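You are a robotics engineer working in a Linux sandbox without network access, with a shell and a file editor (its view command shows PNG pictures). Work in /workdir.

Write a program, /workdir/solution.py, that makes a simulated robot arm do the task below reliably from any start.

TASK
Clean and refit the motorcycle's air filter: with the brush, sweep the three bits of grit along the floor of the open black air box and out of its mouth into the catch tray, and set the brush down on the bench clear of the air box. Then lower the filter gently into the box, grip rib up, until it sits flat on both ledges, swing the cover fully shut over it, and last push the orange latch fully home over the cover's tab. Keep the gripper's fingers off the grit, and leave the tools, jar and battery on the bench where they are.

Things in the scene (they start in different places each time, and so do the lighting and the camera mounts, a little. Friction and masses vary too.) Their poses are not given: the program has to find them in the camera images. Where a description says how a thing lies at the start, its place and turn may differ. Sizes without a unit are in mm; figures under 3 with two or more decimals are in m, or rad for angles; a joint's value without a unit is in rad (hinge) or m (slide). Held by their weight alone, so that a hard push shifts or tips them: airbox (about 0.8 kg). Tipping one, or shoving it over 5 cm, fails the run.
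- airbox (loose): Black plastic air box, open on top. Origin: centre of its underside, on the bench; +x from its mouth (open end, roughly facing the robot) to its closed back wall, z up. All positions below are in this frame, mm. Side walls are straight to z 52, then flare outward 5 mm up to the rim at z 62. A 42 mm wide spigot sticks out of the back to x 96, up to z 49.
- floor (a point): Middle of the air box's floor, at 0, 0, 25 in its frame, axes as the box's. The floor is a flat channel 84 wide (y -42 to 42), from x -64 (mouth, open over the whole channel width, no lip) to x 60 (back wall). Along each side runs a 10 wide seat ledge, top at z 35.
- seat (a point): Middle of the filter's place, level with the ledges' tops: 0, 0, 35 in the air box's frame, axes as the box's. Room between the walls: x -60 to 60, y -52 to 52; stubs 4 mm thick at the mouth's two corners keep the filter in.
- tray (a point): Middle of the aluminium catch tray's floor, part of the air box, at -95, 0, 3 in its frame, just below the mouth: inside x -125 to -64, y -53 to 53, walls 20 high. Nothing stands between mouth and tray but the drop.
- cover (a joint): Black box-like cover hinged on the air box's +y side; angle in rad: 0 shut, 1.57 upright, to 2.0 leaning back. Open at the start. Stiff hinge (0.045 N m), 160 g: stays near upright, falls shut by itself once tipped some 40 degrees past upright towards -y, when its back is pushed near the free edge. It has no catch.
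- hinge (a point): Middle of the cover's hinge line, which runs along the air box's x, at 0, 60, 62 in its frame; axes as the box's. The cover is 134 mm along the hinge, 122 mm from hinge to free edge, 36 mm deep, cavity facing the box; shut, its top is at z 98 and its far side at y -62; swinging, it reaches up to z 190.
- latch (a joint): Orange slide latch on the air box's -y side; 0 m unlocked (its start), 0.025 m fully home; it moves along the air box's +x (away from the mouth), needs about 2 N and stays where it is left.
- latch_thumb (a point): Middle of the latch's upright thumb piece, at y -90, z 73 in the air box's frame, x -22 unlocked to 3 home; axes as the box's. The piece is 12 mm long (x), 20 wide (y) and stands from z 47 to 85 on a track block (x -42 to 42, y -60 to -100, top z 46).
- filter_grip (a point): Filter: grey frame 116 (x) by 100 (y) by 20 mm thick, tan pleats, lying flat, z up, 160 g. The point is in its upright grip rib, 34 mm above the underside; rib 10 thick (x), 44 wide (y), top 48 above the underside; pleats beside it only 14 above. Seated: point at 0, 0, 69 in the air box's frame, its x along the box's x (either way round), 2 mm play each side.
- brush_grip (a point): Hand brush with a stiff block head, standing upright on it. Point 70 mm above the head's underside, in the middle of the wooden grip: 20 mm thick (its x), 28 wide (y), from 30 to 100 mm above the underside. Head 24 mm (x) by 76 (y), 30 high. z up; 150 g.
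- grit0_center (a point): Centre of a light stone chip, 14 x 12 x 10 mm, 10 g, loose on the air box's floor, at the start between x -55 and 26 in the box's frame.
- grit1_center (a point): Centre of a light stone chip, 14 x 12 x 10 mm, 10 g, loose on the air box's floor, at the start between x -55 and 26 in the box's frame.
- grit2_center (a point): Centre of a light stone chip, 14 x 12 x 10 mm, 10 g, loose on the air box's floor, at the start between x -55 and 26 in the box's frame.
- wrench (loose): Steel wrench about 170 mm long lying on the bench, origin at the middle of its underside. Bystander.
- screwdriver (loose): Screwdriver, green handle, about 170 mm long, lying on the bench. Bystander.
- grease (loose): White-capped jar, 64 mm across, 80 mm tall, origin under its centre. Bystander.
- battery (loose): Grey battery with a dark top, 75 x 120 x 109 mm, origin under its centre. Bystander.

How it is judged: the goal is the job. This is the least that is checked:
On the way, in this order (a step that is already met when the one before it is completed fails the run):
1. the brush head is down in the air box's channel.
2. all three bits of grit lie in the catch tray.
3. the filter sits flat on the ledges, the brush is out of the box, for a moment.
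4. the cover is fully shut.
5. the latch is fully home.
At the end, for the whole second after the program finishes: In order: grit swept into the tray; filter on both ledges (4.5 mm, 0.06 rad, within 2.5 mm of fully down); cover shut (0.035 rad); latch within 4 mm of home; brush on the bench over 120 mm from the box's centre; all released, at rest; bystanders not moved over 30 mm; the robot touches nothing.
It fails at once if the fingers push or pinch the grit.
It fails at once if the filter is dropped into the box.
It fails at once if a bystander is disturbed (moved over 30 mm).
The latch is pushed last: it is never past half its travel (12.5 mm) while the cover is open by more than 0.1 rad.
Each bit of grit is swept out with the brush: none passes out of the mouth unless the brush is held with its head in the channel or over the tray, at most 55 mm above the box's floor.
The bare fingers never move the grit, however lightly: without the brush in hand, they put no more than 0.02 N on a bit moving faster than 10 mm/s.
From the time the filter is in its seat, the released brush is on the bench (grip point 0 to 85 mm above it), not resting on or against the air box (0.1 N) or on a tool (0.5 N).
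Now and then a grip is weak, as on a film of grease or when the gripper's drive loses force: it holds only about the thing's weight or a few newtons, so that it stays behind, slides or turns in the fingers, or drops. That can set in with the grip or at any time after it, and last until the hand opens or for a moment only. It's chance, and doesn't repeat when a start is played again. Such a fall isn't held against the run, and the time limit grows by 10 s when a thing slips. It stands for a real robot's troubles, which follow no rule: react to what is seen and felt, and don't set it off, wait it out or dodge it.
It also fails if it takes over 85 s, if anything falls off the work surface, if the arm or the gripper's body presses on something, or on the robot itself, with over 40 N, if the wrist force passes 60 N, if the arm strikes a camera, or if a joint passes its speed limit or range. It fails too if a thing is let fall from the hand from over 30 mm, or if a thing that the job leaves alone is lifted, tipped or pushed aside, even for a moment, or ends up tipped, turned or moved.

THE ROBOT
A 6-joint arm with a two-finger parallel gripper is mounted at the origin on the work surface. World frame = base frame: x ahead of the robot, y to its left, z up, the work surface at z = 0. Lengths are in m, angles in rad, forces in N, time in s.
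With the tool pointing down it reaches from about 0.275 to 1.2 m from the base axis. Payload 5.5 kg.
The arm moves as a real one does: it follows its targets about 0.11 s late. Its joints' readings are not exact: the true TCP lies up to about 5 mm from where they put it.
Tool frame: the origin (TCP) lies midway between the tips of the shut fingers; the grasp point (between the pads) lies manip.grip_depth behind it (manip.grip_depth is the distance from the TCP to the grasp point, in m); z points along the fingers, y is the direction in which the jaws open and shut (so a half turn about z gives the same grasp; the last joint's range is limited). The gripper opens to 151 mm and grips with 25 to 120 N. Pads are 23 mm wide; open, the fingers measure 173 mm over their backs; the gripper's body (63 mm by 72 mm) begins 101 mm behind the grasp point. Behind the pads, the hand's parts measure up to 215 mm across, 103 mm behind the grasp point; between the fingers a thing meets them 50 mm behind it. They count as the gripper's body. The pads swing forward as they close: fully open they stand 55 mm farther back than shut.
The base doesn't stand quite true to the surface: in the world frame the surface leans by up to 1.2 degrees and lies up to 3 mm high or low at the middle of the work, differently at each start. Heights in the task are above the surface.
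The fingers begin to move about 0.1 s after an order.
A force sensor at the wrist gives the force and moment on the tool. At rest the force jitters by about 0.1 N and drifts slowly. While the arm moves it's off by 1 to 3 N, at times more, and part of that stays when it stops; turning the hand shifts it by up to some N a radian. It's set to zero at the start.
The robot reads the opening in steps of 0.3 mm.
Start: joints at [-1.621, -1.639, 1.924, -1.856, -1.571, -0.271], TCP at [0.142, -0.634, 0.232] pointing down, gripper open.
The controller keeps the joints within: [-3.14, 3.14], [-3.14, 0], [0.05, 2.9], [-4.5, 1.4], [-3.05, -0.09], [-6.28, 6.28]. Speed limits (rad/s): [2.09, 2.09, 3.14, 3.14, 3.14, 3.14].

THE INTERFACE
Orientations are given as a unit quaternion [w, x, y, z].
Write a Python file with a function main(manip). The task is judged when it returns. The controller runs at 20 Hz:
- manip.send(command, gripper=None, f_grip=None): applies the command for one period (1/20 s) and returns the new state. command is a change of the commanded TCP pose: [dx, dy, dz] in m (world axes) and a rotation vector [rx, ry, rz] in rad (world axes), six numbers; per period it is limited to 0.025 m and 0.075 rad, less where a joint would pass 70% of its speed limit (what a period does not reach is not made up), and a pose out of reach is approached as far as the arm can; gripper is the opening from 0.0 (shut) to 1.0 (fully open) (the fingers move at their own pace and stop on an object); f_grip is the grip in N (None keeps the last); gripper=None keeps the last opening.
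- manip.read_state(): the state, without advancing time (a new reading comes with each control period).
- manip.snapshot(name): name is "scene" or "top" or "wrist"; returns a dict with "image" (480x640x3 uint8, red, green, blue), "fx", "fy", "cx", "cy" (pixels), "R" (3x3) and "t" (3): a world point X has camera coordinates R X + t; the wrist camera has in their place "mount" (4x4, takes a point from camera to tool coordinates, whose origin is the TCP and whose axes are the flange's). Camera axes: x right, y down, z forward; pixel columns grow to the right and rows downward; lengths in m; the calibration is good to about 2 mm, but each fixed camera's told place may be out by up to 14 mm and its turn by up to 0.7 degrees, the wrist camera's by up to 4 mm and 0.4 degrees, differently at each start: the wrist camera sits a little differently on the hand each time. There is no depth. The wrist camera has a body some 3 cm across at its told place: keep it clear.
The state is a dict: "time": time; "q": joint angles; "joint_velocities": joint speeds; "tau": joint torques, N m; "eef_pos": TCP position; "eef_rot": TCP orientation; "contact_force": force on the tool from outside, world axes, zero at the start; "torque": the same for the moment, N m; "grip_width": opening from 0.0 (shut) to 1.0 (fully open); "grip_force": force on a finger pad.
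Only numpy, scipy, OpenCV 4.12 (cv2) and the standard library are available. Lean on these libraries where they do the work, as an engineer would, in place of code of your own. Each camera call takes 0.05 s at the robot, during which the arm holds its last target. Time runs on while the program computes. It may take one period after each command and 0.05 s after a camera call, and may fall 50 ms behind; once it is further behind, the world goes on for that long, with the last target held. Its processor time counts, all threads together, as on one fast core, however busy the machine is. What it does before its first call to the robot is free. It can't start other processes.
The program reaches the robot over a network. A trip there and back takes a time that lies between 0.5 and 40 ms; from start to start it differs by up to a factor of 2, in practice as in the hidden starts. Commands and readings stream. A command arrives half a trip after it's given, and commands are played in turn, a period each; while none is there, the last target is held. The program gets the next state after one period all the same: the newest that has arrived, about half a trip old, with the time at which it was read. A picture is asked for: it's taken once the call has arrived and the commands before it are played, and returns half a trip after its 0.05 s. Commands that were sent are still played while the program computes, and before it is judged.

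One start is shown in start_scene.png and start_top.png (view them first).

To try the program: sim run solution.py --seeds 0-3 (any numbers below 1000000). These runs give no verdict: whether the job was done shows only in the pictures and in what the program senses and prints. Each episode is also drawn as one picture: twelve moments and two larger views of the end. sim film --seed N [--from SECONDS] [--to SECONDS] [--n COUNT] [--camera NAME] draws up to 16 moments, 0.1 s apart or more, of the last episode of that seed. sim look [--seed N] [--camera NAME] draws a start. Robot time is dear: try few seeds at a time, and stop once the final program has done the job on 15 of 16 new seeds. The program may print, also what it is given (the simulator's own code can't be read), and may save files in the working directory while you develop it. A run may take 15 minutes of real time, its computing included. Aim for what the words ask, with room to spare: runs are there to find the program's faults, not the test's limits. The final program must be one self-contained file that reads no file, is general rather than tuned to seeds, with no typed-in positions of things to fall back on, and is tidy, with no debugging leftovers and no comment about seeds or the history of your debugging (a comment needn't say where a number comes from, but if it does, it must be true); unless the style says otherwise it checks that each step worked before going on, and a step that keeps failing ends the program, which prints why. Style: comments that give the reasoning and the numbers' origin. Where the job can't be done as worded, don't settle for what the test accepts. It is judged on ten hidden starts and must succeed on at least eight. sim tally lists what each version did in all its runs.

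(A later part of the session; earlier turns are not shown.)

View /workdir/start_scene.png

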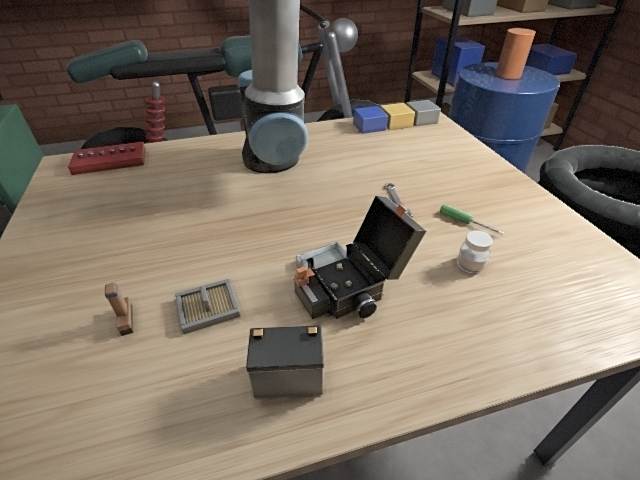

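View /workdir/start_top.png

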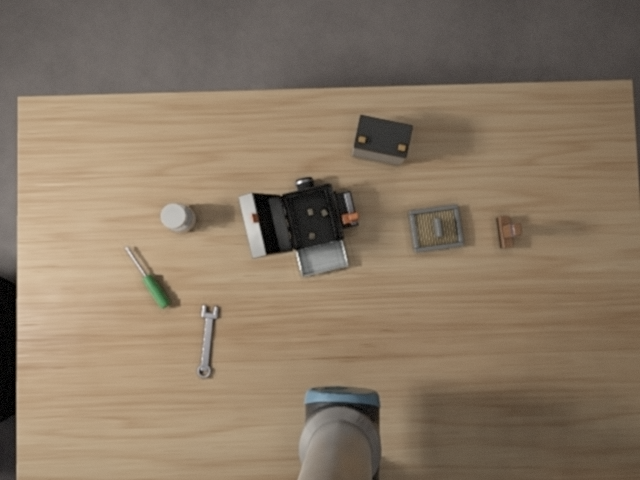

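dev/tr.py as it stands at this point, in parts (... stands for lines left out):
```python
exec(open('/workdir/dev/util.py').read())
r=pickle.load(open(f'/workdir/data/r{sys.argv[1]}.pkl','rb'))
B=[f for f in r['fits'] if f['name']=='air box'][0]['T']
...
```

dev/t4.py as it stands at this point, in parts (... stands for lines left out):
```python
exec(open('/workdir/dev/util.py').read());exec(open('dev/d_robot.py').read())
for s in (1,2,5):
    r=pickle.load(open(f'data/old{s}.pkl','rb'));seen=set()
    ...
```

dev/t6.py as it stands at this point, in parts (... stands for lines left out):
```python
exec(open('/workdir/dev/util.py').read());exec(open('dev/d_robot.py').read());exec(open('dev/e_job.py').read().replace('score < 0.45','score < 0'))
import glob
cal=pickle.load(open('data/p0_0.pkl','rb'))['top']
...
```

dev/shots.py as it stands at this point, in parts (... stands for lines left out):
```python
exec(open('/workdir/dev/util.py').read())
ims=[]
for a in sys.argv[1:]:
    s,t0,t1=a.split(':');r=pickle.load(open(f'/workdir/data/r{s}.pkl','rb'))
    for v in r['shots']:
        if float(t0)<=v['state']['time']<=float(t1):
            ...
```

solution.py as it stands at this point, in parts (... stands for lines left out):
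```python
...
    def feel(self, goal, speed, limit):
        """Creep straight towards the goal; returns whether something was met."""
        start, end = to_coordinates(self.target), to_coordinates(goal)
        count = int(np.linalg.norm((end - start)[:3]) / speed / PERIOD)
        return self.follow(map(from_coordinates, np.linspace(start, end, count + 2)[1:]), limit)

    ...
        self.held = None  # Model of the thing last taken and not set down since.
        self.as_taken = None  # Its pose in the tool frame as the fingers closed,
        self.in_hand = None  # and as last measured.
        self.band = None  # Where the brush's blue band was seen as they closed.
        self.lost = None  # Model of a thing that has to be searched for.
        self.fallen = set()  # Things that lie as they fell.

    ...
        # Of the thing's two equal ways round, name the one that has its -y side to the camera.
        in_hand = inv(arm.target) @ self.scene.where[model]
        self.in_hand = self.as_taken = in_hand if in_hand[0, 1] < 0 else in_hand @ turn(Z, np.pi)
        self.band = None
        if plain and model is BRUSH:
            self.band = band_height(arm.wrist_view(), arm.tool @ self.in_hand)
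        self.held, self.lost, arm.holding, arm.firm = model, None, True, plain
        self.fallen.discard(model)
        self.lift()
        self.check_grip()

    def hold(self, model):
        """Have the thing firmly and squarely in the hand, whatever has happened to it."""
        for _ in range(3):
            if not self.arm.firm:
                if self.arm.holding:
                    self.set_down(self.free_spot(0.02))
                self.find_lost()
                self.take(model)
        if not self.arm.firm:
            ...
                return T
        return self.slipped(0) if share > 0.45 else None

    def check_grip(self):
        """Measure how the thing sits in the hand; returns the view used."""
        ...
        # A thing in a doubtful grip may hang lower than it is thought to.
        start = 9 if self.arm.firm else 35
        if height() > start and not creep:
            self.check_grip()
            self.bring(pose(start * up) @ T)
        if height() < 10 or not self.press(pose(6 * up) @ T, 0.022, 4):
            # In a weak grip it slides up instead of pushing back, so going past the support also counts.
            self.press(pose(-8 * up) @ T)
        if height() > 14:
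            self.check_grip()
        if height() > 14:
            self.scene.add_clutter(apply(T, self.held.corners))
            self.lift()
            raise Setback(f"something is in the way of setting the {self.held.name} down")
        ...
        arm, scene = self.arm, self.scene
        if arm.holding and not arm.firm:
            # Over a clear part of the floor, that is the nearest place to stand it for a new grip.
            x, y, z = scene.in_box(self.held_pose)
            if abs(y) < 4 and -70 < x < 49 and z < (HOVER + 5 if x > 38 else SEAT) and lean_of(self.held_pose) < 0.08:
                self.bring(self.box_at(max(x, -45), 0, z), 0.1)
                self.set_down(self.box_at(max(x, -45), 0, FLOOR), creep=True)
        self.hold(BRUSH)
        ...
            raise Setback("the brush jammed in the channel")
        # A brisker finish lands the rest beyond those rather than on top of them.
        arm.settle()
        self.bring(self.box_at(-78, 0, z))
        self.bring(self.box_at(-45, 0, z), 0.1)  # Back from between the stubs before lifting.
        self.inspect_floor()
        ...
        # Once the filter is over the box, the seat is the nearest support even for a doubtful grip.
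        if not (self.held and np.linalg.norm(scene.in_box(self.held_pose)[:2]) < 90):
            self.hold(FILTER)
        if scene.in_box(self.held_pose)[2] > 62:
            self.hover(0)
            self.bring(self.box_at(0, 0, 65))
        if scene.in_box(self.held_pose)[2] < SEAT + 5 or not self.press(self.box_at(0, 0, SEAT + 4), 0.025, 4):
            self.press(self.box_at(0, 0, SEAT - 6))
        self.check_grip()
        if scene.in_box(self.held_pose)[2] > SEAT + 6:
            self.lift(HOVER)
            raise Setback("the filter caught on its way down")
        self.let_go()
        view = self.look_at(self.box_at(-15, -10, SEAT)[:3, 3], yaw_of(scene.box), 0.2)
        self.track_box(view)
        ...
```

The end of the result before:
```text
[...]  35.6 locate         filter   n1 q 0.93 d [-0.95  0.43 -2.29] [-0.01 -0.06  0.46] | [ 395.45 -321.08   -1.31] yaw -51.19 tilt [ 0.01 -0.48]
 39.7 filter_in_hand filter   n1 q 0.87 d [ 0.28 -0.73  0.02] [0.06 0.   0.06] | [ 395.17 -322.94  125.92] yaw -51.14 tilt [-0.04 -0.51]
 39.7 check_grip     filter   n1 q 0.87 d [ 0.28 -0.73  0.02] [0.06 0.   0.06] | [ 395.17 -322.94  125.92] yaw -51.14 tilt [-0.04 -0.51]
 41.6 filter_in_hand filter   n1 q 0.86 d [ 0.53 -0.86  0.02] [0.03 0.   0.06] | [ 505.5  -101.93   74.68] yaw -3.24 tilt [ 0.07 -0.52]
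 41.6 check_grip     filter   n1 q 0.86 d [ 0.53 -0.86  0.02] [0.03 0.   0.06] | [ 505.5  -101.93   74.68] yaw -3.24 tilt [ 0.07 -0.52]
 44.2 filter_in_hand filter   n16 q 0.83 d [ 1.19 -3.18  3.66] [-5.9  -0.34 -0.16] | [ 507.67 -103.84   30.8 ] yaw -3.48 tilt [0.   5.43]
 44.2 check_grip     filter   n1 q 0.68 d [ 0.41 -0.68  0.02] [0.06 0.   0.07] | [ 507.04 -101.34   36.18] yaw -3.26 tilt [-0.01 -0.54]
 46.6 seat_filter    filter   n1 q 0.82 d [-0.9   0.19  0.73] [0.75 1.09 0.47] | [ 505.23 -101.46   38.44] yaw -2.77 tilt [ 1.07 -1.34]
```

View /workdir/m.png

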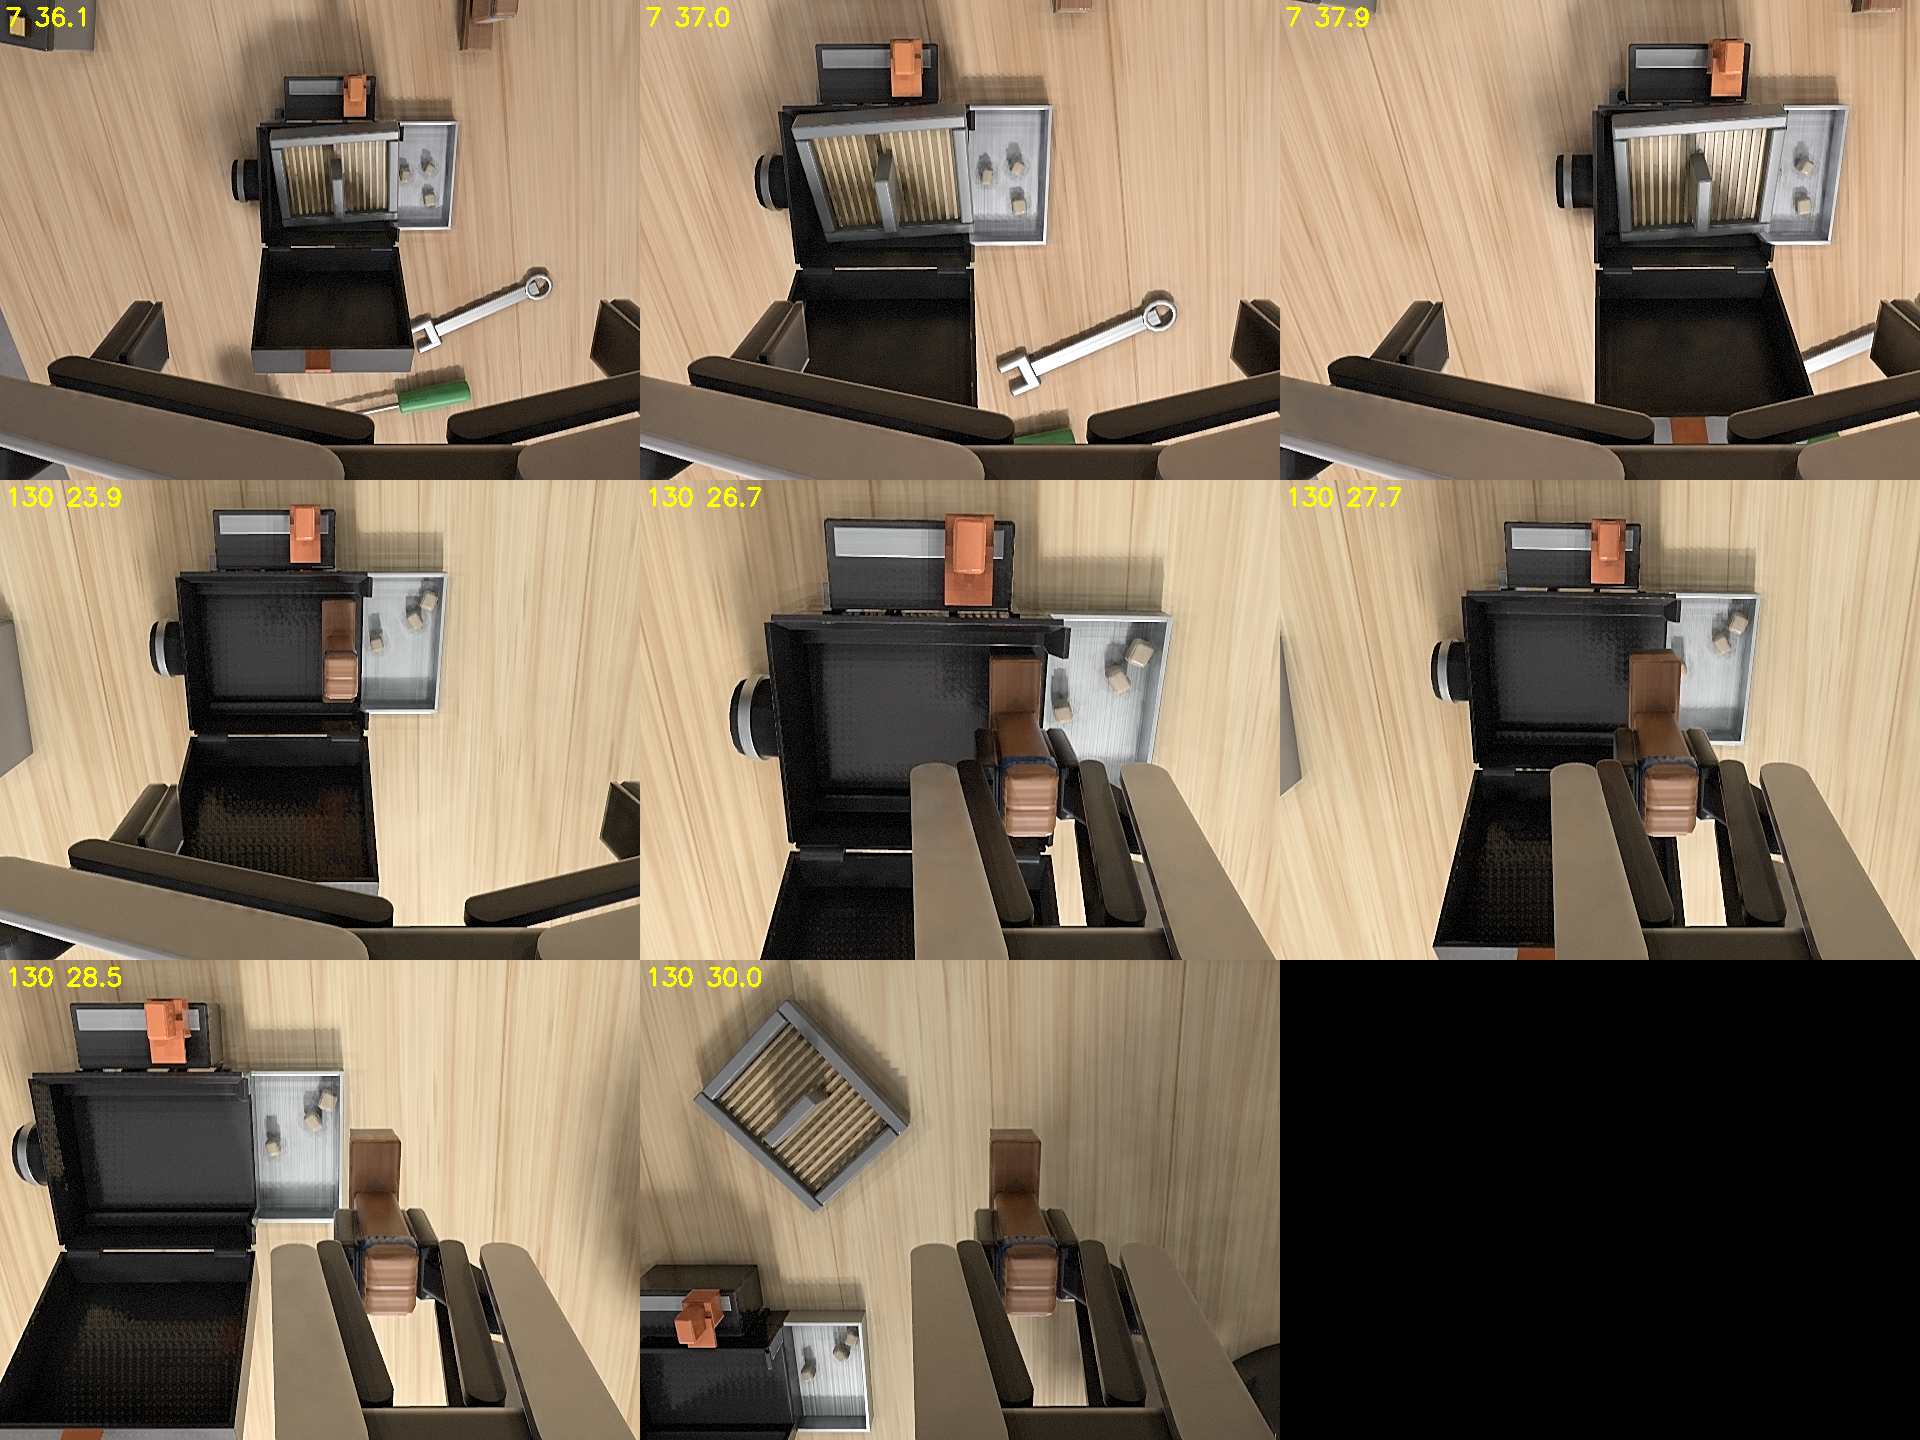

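```bash
cd /workdir; python3 - <<'E'
exec(open('dev/ed.py').read())
rep(J,"self.bring(self.box_at(-78, 0, z))","self.bring(self.box_at(-76, 0, z), 0.19)")
rep(J,"-70 < x < 49","-80 < x < 49")
rep(J,'''        if scene.in_box(self.held_pose)[2] > 62:
''','''        x, y, z = scene.in_box(self.held_pose)
        if z > 62 or np.hypot(x, y) > 3 or lean_of(inv(scene.box) @ self.held_pose) > 0.05:
''')
rep(J,'''        self.check_grip()
        if scene.in_box(self.held_pose)[2] > SEAT + 6:
''','''        if scene.in_box(self.held_pose)[2] > SEAT + 6:
            self.check_grip()  # It may be down all the same, having slid in the fingers.
        if scene.in_box(self.held_pose)[2] > SEAT + 6:
''')
rep(J,'''        if height() > 14:
            self.check_grip()
''','''        if height() > 14:
            self.check_grip()  # It may be down all the same, having slid in the fingers.
''')
rep(J,'''                    self.set_down(self.free_spot(0.02))
''','''                    above = self.stood is not None and np.linalg.norm((self.held_pose - self.stood)[:2, 3]) < 0.02
                    self.set_down(self.stood if above else self.free_spot(0.02))
''')
rep(J,"        self.band = None\n        if plain","        self.stood = self.held_pose if plain and lean_of(self.held_pose) < 0.08 else None\n        self.band = None\n        if plain")
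rep(J,"        self.lost = None  #","        self.stood = None  # Its pose before, if it can be put back there for a new grip.\n        self.lost = None  #")
rep(R,'''                break

    def move''','''                break
        # Commands are changes, and the controller drops what it cannot reach. An arm
        # resting freely off its target shows that this has happened.
        error = inv(self.target) @ self.tool
        astray = np.linalg.norm(error[:3, 3]) > 3 * MM or np.linalg.norm(rotvec_of(error)) > 0.02
        if astray and np.linalg.norm(self.force) < 10:
            self.target = self.tool

    def move''')
rep(R,"count = int(np.linalg.norm((end - start)[:3]) / speed / PERIOD)","count = int(max(np.linalg.norm((end - start)[:3]) / speed, np.linalg.norm((end - start)[3:])) / PERIOD)")
E
cat dev/0_head.py dev/[a-e]_*.py > solution.py
cat > dev/t9.py <<'E'
exec(open('/workdir/dev/util.py').read());exec(open('dev/d_robot.py').read());exec(open('dev/e_job.py').read())
import types
print('q3max',max(s['q'][2] for s in pickle.load(open('data/r130.pkl','rb'))['states']))
for s in (2,3,4,5,6,7,130):
    r=pickle.load(open(f'data/r{s}.pkl','rb'))
    for f in [f for f in r['fits'] if f['who']=='check_grip' and f['name']=='filter'][-3:-1]:
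        v=f['views'][0];w=View(v,v['camera']);w.usable=np.unpackbits(v['usable']).reshape(480,640)
        tl=tool([x for x in r['states'] if x['time']==f['t']][0]);h=Handler.__new__(Handler);h.arm=types.SimpleNamespace(tool=tl);h.grip_depth=.018;o=[]
        for sl,an in ((0,0),(-6,0),(-12,0),(-20,0),(0,.15),(-5,-.3)):
            h.as_taken=inv(tl)@f['guess'];h.as_taken=inv(tl)@h.slipped(sl,an)
            q=fit([(w,FILTER)],h.slipped(0),IN_HAND_SPREAD)[1];T=h.filter_in_hand(w);o.append(f"{q:.2f}:{'--' if T is None else round(corner_shift(FILTER,T,f['T'])*1e3)}")
        print(s,round(f['t']),o)
E
python3 dev/t9.py
```

```bash
cd /workdir; cat dev/0_head.py dev/[a-d]_*.py | sed -n 75,700p
```

```text
q3max 2.840533508157367
2 35 ['0.91:1', '0.75:2', '0.43:3', '0.45:2', '0.70:9', '0.52:3']
2 37 ['0.74:1', '0.67:6', '0.66:12', '0.35:2', '0.56:2', '0.48:2']
3 30 ['0.79:2', '0.46:18', '0.39:6', '0.40:3', '0.51:27', '0.52:2']
3 33 ['0.85:2', '0.75:6', '0.42:2', '0.35:17', '0.55:26', '0.57:2']
4 62 ['0.93:1', '0.81:6', '0.40:1', '0.38:2', '0.72:2', '0.47:1']
4 64 ['0.76:1', '0.83:6', '0.38:5', '0.39:16', '0.67:9', '0.49:5']
5 31 ['0.97:1', '0.80:6', '0.58:1', '0.45:1', '0.68:1', '0.58:1']
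5 34 ['0.90:1', '0.75:6', '0.51:2', '0.45:2', '0.58:2', '0.37:2']
6 58 ['0.78:1', '0.70:6', '0.40:2', '0.34:2', '0.57:2', '0.51:2']
6 60 ['0.84:1', '0.85:6', '0.41:3', '0.41:3', '0.70:9', '0.31:3']
7 44 ['0.91:1', '0.90:6', '0.46:1', '0.42:5', '0.71:9', '0.54:5']
7 45 ['0.80:1', '0.70:6', '0.55:3', '0.40:4', '0.54:3', '0.47:2']
130 40 ['0.87:1', '0.88:6', '0.57:3', '0.39:3', '0.68:3', '0.24:3']
130 42 ['0.86:1', '0.76:6', '0.61:3', '0.36:7', '0.65:9', '0.47:3']
```

```text
    return np.arccos(np.clip(T[2, 2], -1, 1))


def unit(v):
    return v / (np.linalg.norm(v, axis=-1, keepdims=True) + 1e-12)


# --------------------------------------------------------------------------
# Models, in mm. Sizes are the task's; those it leaves out (wall thicknesses,
# frame width, the latch's rail and bolt) are measured in wrist pictures.
# --------------------------------------------------------------------------

FLOOR, SEAT, HOVER = 25, 35, 72  # Heights in the air box; HOVER is 10 above its rim.
LATCH_HOME = 25

# How a surface differs from the wooden bench: (colourless, reddish, dark, striped).
GREY, RED, BLACK, PLEATS = (1, 0, 0, 0), (0, 1, 0, 0), (1, 0, 1, 0), (0, 0, 0, 1)


class Block:
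    def __init__(self, xs, ys, zs, colour=BLACK, frame=np.eye(4)):
        self.low, self.high = np.sort([xs, ys, zs]).T * MM
        self.colour, self.unframe = colour, inv(frame)
        self.corners = apply(frame, np.array(list(itertools.product(xs, ys, zs))) * MM)

    def hides(self, points, eye):
        """Slab test. The block is shrunk by 1 mm so as not to hide its own rounded edges."""
        points, eye = apply(self.unframe, points), apply(self.unframe, eye)
        ray = eye - points + 1e-12
        a = (self.low + 1.01 * MM - points) / ray
        b = (self.high - 1.01 * MM - points) / ray
        enter, leave = np.minimum(a, b).max(1), np.maximum(a, b).min(1)
        return (enter < leave) & (leave > 0)

    def distance(self, points):
        points = apply(self.unframe, points)
        return np.linalg.norm(points - np.clip(points, self.low, self.high), axis=1)


class Model:
    """Blocks for a thing's outline, and points along its lines of good contrast."""

    def __init__(self, name, blocks, lines, channels=(0, 1, 2), spacing=5):
        self.name, self.blocks, self.channels = name, blocks, list(channels)
        self.corners = np.vstack([block.corners for block in blocks])
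        self.middle = (self.corners.min(0) + self.corners.max(0)) / 2
        points, directions = [], []
        for a, b in np.array(lines, float):
            count = max(1, int(np.linalg.norm(b - a) / spacing) - 1)
            points.extend(np.linspace(a, b, count + 2)[1:-1] * MM)
            directions.extend([unit(b - a)] * count)
        self.points, self.directions = np.array(points), np.array(directions)


def chain(z, *corners):
    return [((*a, z), (*b, z)) for a, b in zip(corners, corners[1:])]


def rectangle(xs, ys, z):
    (x0, x1), (y0, y1) = xs, ys
    return chain(z, (x0, y0), (x1, y0), (x1, y1), (x0, y1), (x0, y0))


def uprights(xs, ys, zs):
    return [((x, y, zs[0]), (x, y, zs[1])) for x in xs for y in ys]


BOX_BLOCKS = [
    Block((-128, -64), (-56, 56), (0, 3), GREY),
    Block((-128, -125), (-56, 56), (0, 20), GREY),
    *[Block((-128, -64), (53 * s, 56 * s), (0, 20), GREY) for s in (-1, 1)],
    Block((-64, 64), (-56, 56), (0, 25)),
    Block((64, 96), (-21, 21), (7, 49)),
    Block((60, 68), (-57, 57), (25, 62)),
    *[Block((-64, 65), (52 * s, 56 * s), (25, 56)) for s in (-1, 1)],
    *[Block((-62, 65), (55 * s, 60 * s), (56, 62)) for s in (-1, 1)],
    *[Block((-66, -60), (42 * s, 56 * s), (25, 62)) for s in (-1, 1)],
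    Block((-42, 42), (-100, -60), (0, 46)),
]
BOX_LINES = [
    *chain(20, (-70, -56), (-128, -56), (-128, 56), (-70, 56)),
    *chain(20, (-70, -53), (-125, -53), (-125, 53), (-70, 53)),
    *chain(25, (-64, -40), (-64, 40)),
    *chain(62, (68, -56), (68, -24)), *chain(62, (68, 24), (68, 56)),
    *chain(62, (-62, -60), (-44, -60)), *chain(62, (46, -60), (64, -60)),
    *chain(46, (-42, -64), (-42, -100), (42, -100), (42, -64)),
    *chain(47, (-8, -96), (38, -96), (38, -84), (-8, -84)),
]


def cover_frame(angle):
    return at(0, 60, 62) @ turn(X, -angle)


def latch_frame(travel):
    return at(-22 + travel, -90, 0)


def cover_blocks(frame):
    return [Block((-67, 67), (-122, 0), (0, 36), BLACK, frame),
            Block((0, 22), (-141, -122), (0, 5), RED, frame)]


def latch_blocks(frame):
    return [Block((-10, 10), (-10, 10), (47, 65), RED, frame),
            Block((-10, 10), (0, 24), (67, 71), RED, frame),
            Block((-6, 6), (-10, 10), (47, 85), RED, frame)]


def box_model(cover_angle, latch_travel=0):
    moving = cover_blocks(cover_frame(cover_angle)) + latch_blocks(latch_frame(latch_travel))
    return Model("air box", BOX_BLOCKS + moving, BOX_LINES)


COVER = Model("cover", cover_blocks(np.eye(4)), rectangle((-67, 67), (-122, 0), 36))

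# Rounded edges are seen a little inside the sharp ones of the blocks. The
# brush is dark up to 14, and has a blue band from 85 to 93.
BRUSH = Model("brush", [
    Block((-12, 12), (-38, 38), (0, 14)),
    Block((-12, 12), (-38, 38), (14, 30), RED),
    Block((-10, 10), (-14, 14), (30, 100), RED),
], [
    *rectangle((-12, 12), (-38, 38), 0),
    *rectangle((-12, 12), (-38, 38), 14),
    *rectangle((-11.6, 11.6), (-37.6, 37.6), 29.3),
    *rectangle((-10.3, 10.3), (-14.3, 14.3), 85),
    *rectangle((-10.3, 10.3), (-14.3, 14.3), 93),
    *rectangle((-9.4, 9.4), (-13.3, 13.3), 99.2),
    *uprights((-11.8, 11.8), (-37.8, 37.8), (0, 30)),
    *uprights((-9, 9), (-13, 13), (30, 85)),
], channels=[1], spacing=3)

FILTER = Model("filter", [
    Block((-47, 47), (-40, 40), (0, 14), PLEATS),
    *[Block((47 * s, 58 * s), (-50, 50), (0, 20), GREY) for s in (-1, 1)],
    *[Block((-58, 58), (40 * s, 50 * s), (0, 20), GREY) for s in (-1, 1)],
    Block((-5, 5), (-22, 22), (14, 48), GREY),
], [
    *rectangle((-57.7, 57.7), (-49.7, 49.7), 1),
    *rectangle((-57.6, 57.6), (-49.6, 49.6), 19.5),
    *rectangle((-47, 47), (-40, 40), 20),
    *rectangle((-4.7, 4.7), (-21.7, 21.7), 47.5),
], channels=[0])
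# Over the black box the grey frame doesn't stand out, but the wrist camera resolves the pleats.
FILTER_BY_PLEATS = copy.copy(FILTER)
FILTER_BY_PLEATS.channels = [3]


def pad_setback(gap):
    """The pads swing on links; 80 mm ones give the task's 55 mm at full opening."""
    return 80 - np.sqrt(80 ** 2 - (gap / 2 + 0.5) ** 2)


def pads_model(gap):
    """The fingertips' outline as the wrist camera sees it, in the tool frame."""
    inner, outer, tip = gap / 2, gap / 2 + 10, -pad_setback(gap)
    blocks, lines = [], []
    for s in (-1, 1):
        blocks.append(Block((-11.5, 11.5), (s * inner, s * outer), (tip - 35, tip)))
        lines += chain(tip, (11.5, s * inner), (11.5, s * outer))
        lines += uprights([11.5], [s * outer], (tip - 28, tip))
        if gap > 20:
            lines += chain(tip, (-11.5, s * inner), (11.5, s * inner))
    return Model("fingertips", blocks, lines, spacing=2)


def hand_outline(gap):
    """Corner points of the pads and finger links in the tool frame, to mask them in pictures."""
    inner, tip = gap / 2, -pad_setback(gap)
    pad = list(itertools.product((-12, 12), (inner + 1, inner + 11), (tip - 35, tip)))
    link = [*itertools.product((-15, 15), (inner + 10, inner + 32), [tip - 36]),
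            *itertools.product((-17, 17), (inner + 10, inner + 35), [tip - 70]),
            *itertools.product((-17, 17), (10, 40), (-110, -150))]
    return [np.array(part) * [MM, s * MM, MM] for part in (pad, link) for s in (-1, 1)]


def hand_spheres(gap):
    """Centres (tool frame) and radii of spheres that cover the hand, to plan clearances."""
    inner = gap / 2
    spheres = [(x, s * y, z, 1.5) for s in (-1, 1) for x in np.linspace(-11.5, 11.5, 5)
               for y in (inner, inner + 5, inner + 10) for z in (-1, -12, -24, -36)]
    spheres += [(0, s * (inner + 20), z, 19) for s in (-1, 1) for z in (-55, -80, -105)]  # Links.
    spheres += [(0, 0, z, 50) for z in (-150, -200, -250)]  # Body.
    spheres += [(91, -20, -224, 35), (0, 0, -320, 70), (0, 0, -400, 90)]  # Camera, wrist.
    spheres = np.array(spheres) * MM
    return spheres[:, :3], spheres[:, 3]


# --------------------------------------------------------------------------
# Vision: a template search finds a thing roughly, an edge fit makes it exact.
# --------------------------------------------------------------------------

class View:
    """A picture and the pose of the camera that took it."""

    def __init__(self, shot, camera):
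        self.image = shot["image"]
        self.focal = np.array([shot["fx"], shot["fy"]])
        self.centre = np.array([shot["cx"], shot["cy"]])
        self.camera, self.uncamera, self.eye = camera, inv(camera), camera[:3, 3]
        self.usable = np.ones(self.image.shape[:2], np.uint8)
        self._classes = None

    def project(self, points):
        p = apply(self.uncamera, points)
        return p[..., :2] / np.maximum(p[..., 2:], 0.02) * self.focal + self.centre

    def on_plane(self, pixels, plane):
        """Where the pixels' rays meet the xy plane of the given frame."""
        flat = (np.asarray(pixels, float) - self.centre) / self.focal
        rays = np.insert(flat, 2, 1, axis=-1) @ self.camera[:3, :3].T
        depth = (plane[:3, 3] - self.eye) @ plane[:3, 2] / (rays @ plane[:3, 2])
        return self.eye + rays * depth[..., None]

    def ignore(self, points, margin=1):
        """Leave out the part of the picture that these points span, and margin pixels more."""
        hull = cv2.convexHull(np.round(self.project(points)).astype(np.int32))
        cv2.fillConvexPoly(self.usable, hull, 0)
        cv2.polylines(self.usable, [hull], True, 0, 2 * margin)

    def shows(self, pixels):
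        return sample(self.usable, pixels[None], cv2.INTER_NEAREST)[0] > 0

    def classes(self):
        """Per pixel, how colourless, reddish, dark and striped it is, each 0 to 1.

        Colour ratios don't change in shadow, and taking them against the bench
        (the commonest warm colour) removes the tint and strength of the light.
        """
        if self._classes is None:
            smooth = cv2.blur(self.image, (3, 3)).astype(np.float32)
            r, g, b = cv2.split(cv2.log(smooth + 8))
            warm = (r - b)[::8, ::8]
            wood = warm > 0.6 * np.percentile(warm, 85)
            wood &= g[::8, ::8] >= np.percentile(g[::8, ::8][wood], 30)
            yellow, red, light = [m - np.median(m[::8, ::8][wood]) for m in (g - b, r - g, g)]
            # The lower bounds lie just over the wood grain, as haze can halve the contrasts.
            grey = np.maximum(-yellow - 0.3 * red - 0.035, -red - 0.2) / 0.1  # Green counts too.
            reddish = (red - 0.3 * yellow - 0.03) / 0.065
            dark = (-light - 0.5) / 0.35
            # Closing minus opening is large on fine stripes and nil at a lone edge.
            # Grey surfaces and the noise in near-black ones are left out.
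            crests, troughs = [cv2.morphologyEx(light, operation, np.ones((9, 9), np.uint8))
                               for operation in (cv2.MORPH_CLOSE, cv2.MORPH_OPEN)]
            striped = np.minimum.reduce([(crests - troughs - 0.15) / 0.15, 1 - grey, (crests + 1.5) / 0.3])
            self._classes = np.clip(cv2.merge([grey, reddish, dark, striped]), 0, 1)
        return self._classes


def sample(image, pixels, mode=cv2.INTER_LINEAR):
    return cv2.remap(image, pixels.astype(np.float32), None, mode)


def search(view, model, guesses, radius, cell=2.5 * MM):
    """Slide the model's picture in each guessed pose over the view, up to radius away.

    The guesses share about one place. Returns (correlation, pose) pairs, best first.
    """
    middle = apply(guesses[0], model.middle)
    scale = apply(view.uncamera, middle)[2] / view.focal[0] / cell
    half = int(np.linalg.norm(model.corners - model.middle, axis=1).max() / cell) + 4
    reach = int(radius / cell) + half
    origin = view.project(middle) - reach / scale
    picture = view.classes()[..., model.channels] * view.usable[..., None]
    picture = cv2.GaussianBlur(picture, (0, 0), 0.5 / scale)
    picture = cv2.warpAffine(picture, np.c_[np.eye(2), -origin] * scale, (2 * reach, 2 * reach))
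    # A faint pattern keeps the normalised correlation low where the picture is blank.
    picture[::2, ::2] += 0.2
    results = []
    for T in guesses:
        middle = apply(T, model.middle)
        centre = view.project(middle)
        corners = (view.project(apply(T, model.corners)) - centre) * scale
        low = np.floor(corners.min(0)) - 4
        width, height = np.minimum(corners.max(0) - low + 5, 2 * reach).astype(int)
        template = np.zeros((2 * height, 2 * width, len(model.channels)), np.float32)
        for block, spots in zip(model.blocks, corners.reshape(-1, 8, 2)):
            hull = cv2.convexHull(np.round(2 * (spots - low) + 0.5).astype(np.int32))
            cv2.fillConvexPoly(template, hull, [block.colour[c] for c in model.channels])
        template = cv2.resize(template, (width, height), interpolation=cv2.INTER_AREA)
        _, score, _, spot = cv2.minMaxLoc(cv2.matchTemplate(picture, template, cv2.TM_CCOEFF_NORMED))
        found = view.on_plane(origin + (spot - low) / scale, pose(middle))
        results.append((score, pose(found - middle) @ T))
    return sorted(results, key=lambda result: -result[0])


# Log colours to (brightness, redness, yellowness). Colour weighs more than
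# brightness because shadows and wood grain change mainly the latter.
EDGE_COLOURS = np.array([[0.3, 0.4, 0.3], [2.5, -2.5, 0], [0, 1.5, -1.5]], np.float32)


def find_edges(view, model, T, reach):
    """Look for an edge up to reach pixels across each visible model point.

    Returns the points that have one, their image normals, the edges' pixels,
    and the number of points that were in sight.
    """
    eye = apply(inv(T), view.eye)
    pixels = view.project(apply(T, model.points))
    along = unit(view.project(apply(T, model.points + MM * model.directions)) - pixels)
    across = along[:, ::-1] * [1, -1]
    seen = view.shows(pixels + (reach + 2) * across) & view.shows(pixels - (reach + 2) * across)
    for block in model.blocks:
        seen &= ~block.hides(model.points, eye)
    points, pixels, along, across = model.points[seen], pixels[seen], along[seen], across[seen]
    if not seen.any():
        return points, across, pixels, 0
    steps = np.arange(-reach - 1.5, reach + 1.6, 0.5)
    grid = (pixels[:, None, None] + steps[:, None, None] * across[:, None, None]
            + np.arange(-3, 4)[:, None] * along[:, None, None])
    strips = sample(view.image, grid.reshape(len(points), -1, 2)).reshape(*grid.shape[:3], 3)
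    profile = np.log(strips.mean(2, dtype=np.float32) + 40) @ EDGE_COLOURS.T
    slope = np.linalg.norm(profile[:, 4:] - profile[:, :-4], axis=2)
    before, here, after, steps = slope[:, :-2], slope[:, 1:-1], slope[:, 2:], steps[3:-3]
    peaks = (here >= before) & (here > after) & (here > 0.1)
    merit = peaks * np.sqrt(here) * np.exp(-(steps / reach) ** 2)
    best = np.arange(len(points)), merit.argmax(1)
    bend = np.minimum(before[best] - 2 * here[best] + after[best], -1e-6)
    offset = steps[best[1]] + 0.25 * (before[best] - after[best]) / bend
    hit = merit[best] > 0
    return points[hit], across[hit], (pixels + offset[:, None] * across)[hit], len(points)


def fit(sights, guess, spread, reaches=(8, 5, 3, 2)):
    """Move a thing from the guess until its lines lie on the pictures' edges.

    sights holds (view, model) pairs.
    spread says how far the guess may be out: mm along, then rad about, its own
    axes. Returns the pose and the share of visible points that lie on an edge.
    """
    spread = np.array(spread) * [MM, MM, MM, 1, 1, 1]

    def moved(x):
        return guess @ pose(*(x * spread).reshape(2, 3))

    def misses(x):
        T = moved(x)
        return np.concatenate([((view.project(apply(T, points)) - pixels) * across).sum(1)
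                               for (view, _), (points, across, pixels, _) in zip(sights, edges)])

    def residuals(x):
        # Cauchy loss on the edges, so that wrong ones count little; plain squares on the prior.
        miss, width = misses(x), reach / 3
        return np.r_[np.sign(miss) * width * np.sqrt(np.log1p((miss / width) ** 2)), x]

    x = np.zeros(6)
    for reach in reaches:
        edges = [find_edges(view, model, moved(x), reach) for view, model in sights]
        x = least_squares(residuals, x, method="lm", ftol=1e-3, max_nfev=60).x
    in_sight = sum(edge[3] for edge in edges)
    return moved(x), np.sum(np.abs(misses(x)) < 1.2) / max(in_sight, 10)


def best_fit(sights, guesses, *options):
    return max((fit(sights, guess, *options) for guess in guesses), key=lambda result: result[1])


def tumbles(model):
    """Orientations a dropped thing may have, spaced within the edge fit's pull.

    Both things look the same after a half turn about their z. The brush can lie
    any way; the flat filter comes down rib up, at worst leaning on something.
    """
    def angles(span, count):
        return np.arange(count) * span / count

    result = [turn(Z, yaw) for yaw in angles(np.pi, 18)]
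    leans, ways, spins = ((25, 50, 70, 90, 110, 130), 20, 4) if model is BRUSH else ((18, 36, 54), 16, 8)
    for lean, way, spin in itertools.product(np.radians(leans), angles(2 * np.pi, ways), angles(np.pi, spins)):
        result.append(turn(Z, way) @ turn(Y, lean) @ turn(Z, spin))
    return result


def centred(model, orientation, middle):
    return placed(orientation, middle) @ pose(-model.middle)


def fit_any_pose(views, model, middle):
    """Pose of a thing that lies any way round near middle, from two views."""
    first, second = views
    results = []
    candidates = search(first, model, [centred(model, R, middle) for R in tumbles(model)], 0.04, 3 * MM)
    for _, T in candidates[:12]:
        # One view leaves the depth open; take it from where the two views' rays cross.
        _, other = search(second, model, [T], 0.05, 2 * MM)[0]
        rays = [apply(T, model.middle) - first.eye, second.eye - apply(other, model.middle)]
        depth = np.linalg.lstsq(np.transpose(rays), second.eye - first.eye, rcond=None)[0][0]
        T, share = fit([(view, model) for view in views], centred(model, T, first.eye + depth * rays[0]),
                       (15, 15, 15, 0.3, 0.3, 0.3), (12, 8, 5, 3, 2))
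        if share > 0.3:
            outline = np.mean([search(view, model, [T], 2 * MM, 2 * MM)[0][0] for view in views])
            results.append((share * outline, T))
    return max(results, key=lambda result: result[0], default=(0, None))


def plan_pixels(view, box, xs, ys, z):
    """Pixels that give a plan view of the air box at height z; all in mm."""
    grid = np.stack([*np.meshgrid(xs, ys), np.full((len(ys), len(xs)), z)], axis=-1)
    return view.project(apply(box, grid * MM))


def chip_outlines(mask):
    """Outlines in a 0.5 mm plan view, less glints and slivers under half a chip wide."""
    disc = cv2.getStructuringElement(cv2.MORPH_ELLIPSE, (13, 13))
    chips = cv2.morphologyEx(mask.astype(np.uint8), cv2.MORPH_OPEN, disc, borderValue=0)
    return cv2.findContours(chips, cv2.RETR_EXTERNAL, cv2.CHAIN_APPROX_NONE)[0]


def grit_in_tray(view, box):
    """How many chips show in the tray. They are warmer than aluminium, and about 160 mm2 each."""
    pixels = plan_pixels(view, box, np.arange(-122, -62, 0.5), np.arange(-51, 51, 0.5), 12)
    red, _, blue = cv2.split(np.log(cv2.blur(sample(view.image, pixels), (3, 3)) + np.float32(8)))
    warm = (red - blue - np.median(red - blue)) * sample(view.usable, pixels)
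    return sum(max(1, round(cv2.contourArea(chip) / 4 / 160)) for chip in chip_outlines(warm > 0.1))


def grit_on_floor(view, box):
    """The outlines of the light chips on the black floor: box x, y in mm."""
    xs, ys = np.arange(-62, 57, 0.5), np.arange(-45, 45, 0.5)
    pixels = plan_pixels(view, box, xs, ys, FLOOR + 8)  # The height of the chips' shoulders.
    light = np.log(cv2.blur(sample(view.image, pixels)[..., 0], (3, 3)) + np.float32(15))
    # A top-hat wider than a chip removes the plastic's broad sheen.
    light = cv2.morphologyEx(light, cv2.MORPH_TOPHAT, np.ones((51, 51), np.uint8)) * sample(view.usable, pixels)
    return [chip[:, 0] * 0.5 + [xs[0], ys[0]] for chip in chip_outlines(light > 0.45)]


def latch_travel(view, box):
    """The latch's travel in mm, from the middle of its 20 mm long slider, outboard of the cover's tab."""
    xs = np.arange(-40, 30, 0.5)
    red, green, _ = sample(view.image, plan_pixels(view, box, xs, np.arange(-96, -86), 65)).mean(0).T + 8
    orange = np.log(red / green)
    orange = xs[orange > (np.percentile(orange, 15) + 2 * np.percentile(orange, 85)) / 3]
    if not 14 < len(orange) * 0.5 < 28:
        raise Setback("the wrist camera cannot make out the latch")
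    return np.median(orange) + 22


def band_height(view, brush):
    """Height, in mm up a held brush at this pose, at which its blue band is seen; or None."""
    heights = np.arange(35, 110, 0.5)
    grid = np.array([[(x, -14, z) for x in range(-5, 6)] for z in heights]) * MM
    red, _, blue = sample(view.image, view.project(apply(brush, grid))).mean(1).T + 8
    blueness = np.log(blue / red)
    blueness -= np.median(blueness)
    return heights[blueness > 0.85 * blueness.max()].min() if blueness.max() > 0.3 else None


def head_offset(view, brush):
    """How far along its y, in mm, the near end of a held brush's head is seen from this pose."""
    ys = np.arange(-16, -75, -0.5)
    grid = np.array([[(x, y, 16) for x in range(-6, 7)] for y in ys]) * MM
    red = sample(view.classes(), view.project(apply(brush, grid)))[..., 1].mean(1)
    return ys[np.argmax(np.r_[red[:-1], 0] < 0.4)] + 38


# --------------------------------------------------------------------------
# The arm.
# --------------------------------------------------------------------------

PERIOD = 0.05
FULL_GAP = 151  # mm
GRIP_FORCE = 50  # N; the things weigh about 1.5 N.
# Tool pointing down with its jaws along a frame's x and its camera on the -y
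# side, which at the air box is the side away from the cover.
DOWN = turn(Z, -np.pi / 2) @ turn(X, np.pi)


def to_coordinates(T):
    """Tool pose as position, lean from DOWN and twist.

    Moving straight in these never winds the last joint past a half turn from DOWN.
    """
    axis = np.cross(-Z, T[:3, 2])
    lean = unit(axis) * np.arctan2(np.linalg.norm(axis), -T[2, 2])
    return np.r_[T[:3, 3], lean, yaw_of(pose(rotvec=-lean) @ T @ inv(DOWN))]


def from_coordinates(c):
    return pose(c[:3], c[3:6]) @ turn(Z, c[6]) @ DOWN


class Arm:
    def __init__(self, manip):
        self.manip = manip
        self.state = manip.read_state()
        self.target = self.tool
        self.gap_order = FULL_GAP
        self.holding = False  # Something is between the fingers.
        self.firm = False  # ... and nothing has cast doubt on the grip.
        self.mount_fix = np.eye(4)

    @property
    def tool(self):
        w, x, y, z = self.state["eef_rot"]
        return pose(self.state["eef_pos"], Rotation.from_quat([x, y, z, w]).as_rotvec())

    @property
    def gap(self):
        return self.state["grip_width"] * FULL_GAP

    @property
    def force(self):
        return np.array(self.state["contact_force"])

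    def step(self, target):
        command = np.r_[target[:3, 3] - self.target[:3, 3], rotvec_of(target @ inv(self.target))]
        self.state = self.manip.send(command, self.gap_order / FULL_GAP, GRIP_FORCE)
        self.target = target
        # The thinnest thing held, the filter's 10 mm rib, reads about 8 mm when squeezed.
        if self.holding and self.gap < 4:
            self.holding = self.firm = False
            raise Setback("it slipped out of the fingers")
        if self.firm and self.state["grip_force"] < GRIP_FORCE / 3:
            self.firm = False
            raise Setback("the grip went weak")

    def settle(self):
        for _ in range(12):
            self.step(self.target)
            if np.abs(self.state["joint_velocities"]).max() < 0.008:
                break
        # Commands are changes, and the controller drops what it cannot reach. An arm
        # resting freely off its target shows that this has happened.
        error = inv(self.target) @ self.tool
        astray = np.linalg.norm(error[:3, 3]) > 3 * MM or np.linalg.norm(rotvec_of(error)) > 0.02
        if astray and np.linalg.norm(self.force) < 10:
            self.target = self.tool

    def move(self, goal, speed=0.45, limit=20):
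        """Move smoothly through what should be free space; a force over limit stops it."""
        start, change = to_coordinates(self.target), to_coordinates(goal) - to_coordinates(self.target)
        swing = np.arctan2(goal[1, 3], goal[0, 3]) - np.arctan2(start[1], start[0])
        # Peak rates stay under the 70% of the joint limits at which commands are cut.
        seconds = np.pi / 2 * max(np.linalg.norm(change[:3]) / speed + np.linalg.norm(change[3:6]) / 1.1,
                                  abs(change[6]) / 1.25, abs(change[6] - swing) / 1.8, abs(swing) / 1.1,
                                  np.sqrt(np.linalg.norm(change[:3])) * 0.9, 0.1)
        before = self.force
        for phase in np.linspace(0, np.pi, int(seconds / PERIOD) + 2)[1:]:
            self.step(from_coordinates(start + change * (1 - np.cos(phase)) / 2))
            if np.linalg.norm(self.force - before) > limit and np.linalg.norm(self.force) > limit / 2:
                self.give_way()
                raise Setback("the hand met something on its way")

    def give_way(self):
        """Pull the target, which runs ahead of the arm, back to where the arm is."""
        start, here = to_coordinates(self.target), to_coordinates(self.tool)
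        count = int(max(np.linalg.norm((here - start)[:3]) / 0.02, np.linalg.norm((here - start)[3:]) / 0.06))
        for c in np.linspace(start, here, count + 2)[1:]:
            self.step(from_coordinates(c))

    def follow(self, path, limit):
        """Go through the poses, one a period; stop and return True if the force changes by limit.

        The sensor's offset wanders with every move, so it is taken afresh here.
        """
        self.settle()
        before = self.force
        for target in path:
            self.step(target)
            if np.linalg.norm(self.force - before) > limit:
                self.give_way()
                return True
        return False

    def feel(self, goal, speed, limit):
        """Creep straight towards the goal; returns whether something was met."""
        start, end = to_coordinates(self.target), to_coordinates(goal)
        count = int(max(np.linalg.norm((end - start)[:3]) / speed, np.linalg.norm((end - start)[3:])) / PERIOD)
        return self.follow(map(from_coordinates, np.linspace(start, end, count + 2)[1:]), limit)

    def rise(self, height):
        if self.target[2, 3] < height - MM:
            self.move(placed(self.target, [*self.target[:2, 3], height]))

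    def set_gap(self, gap):
        """Order an opening in mm and wait until the fingers are there or have stopped."""
        self.gap_order = gap
        history = []
        while abs(self.gap - gap) > 1 and len(history) < 40:
            self.step(self.target)
            history.append(self.gap)
            if len(history) > 6 and np.ptp(history[-4:]) < 0.4:
                break

    def close(self):
        """Grip at a third of the fingers' own pace, at which they would knock the thing."""
        self.settle()
        while self.gap_order > 0 and self.state["grip_force"] < 5:
            self.gap_order = max(self.gap_order - 3, 0)
            self.step(self.target)
        self.set_gap(0)

    def fixed_view(self, name):
        shot = self.manip.snapshot(name)
        return View(shot, inv(pose(shot["t"], cv2.Rodrigues(np.asarray(shot["R"]))[0])))

    def wrist_view(self):
        self.settle()
        shot = self.manip.snapshot("wrist")
        view = View(shot, self.tool @ self.mount_fix @ shot["mount"])
        for part in hand_outline(self.gap):
            view.ignore(apply(self.tool, part))
        return view

    def calibrate_camera(self):
        """Take out the wrist camera's mounting error, twice the filter's play.

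        The fingertips are at known places in the tool frame. Shut, they fix the
        direction to the TCP; open, their spread fixes its distance.
        """
        sights = []
        for gap in (FULL_GAP, 0):
            self.set_gap(gap)
            shot = self.manip.snapshot("wrist")
            sights.append((View(shot, np.asarray(shot["mount"])), pads_model(gap)))
        self.gap_order = FULL_GAP
        guesses = [at(x, y, 0) for x in (-2.5, 2.5) for y in (-2.5, 2.5)]
        tool, share = best_fit(sights, guesses, (5, 5, 5, 0.002, 0.002, 0.004), (12, 6, 3, 2))
        if share < 0.5:
            raise Failure("the wrist camera cannot make out the fingertips")
        self.mount_fix = inv(tool)
```

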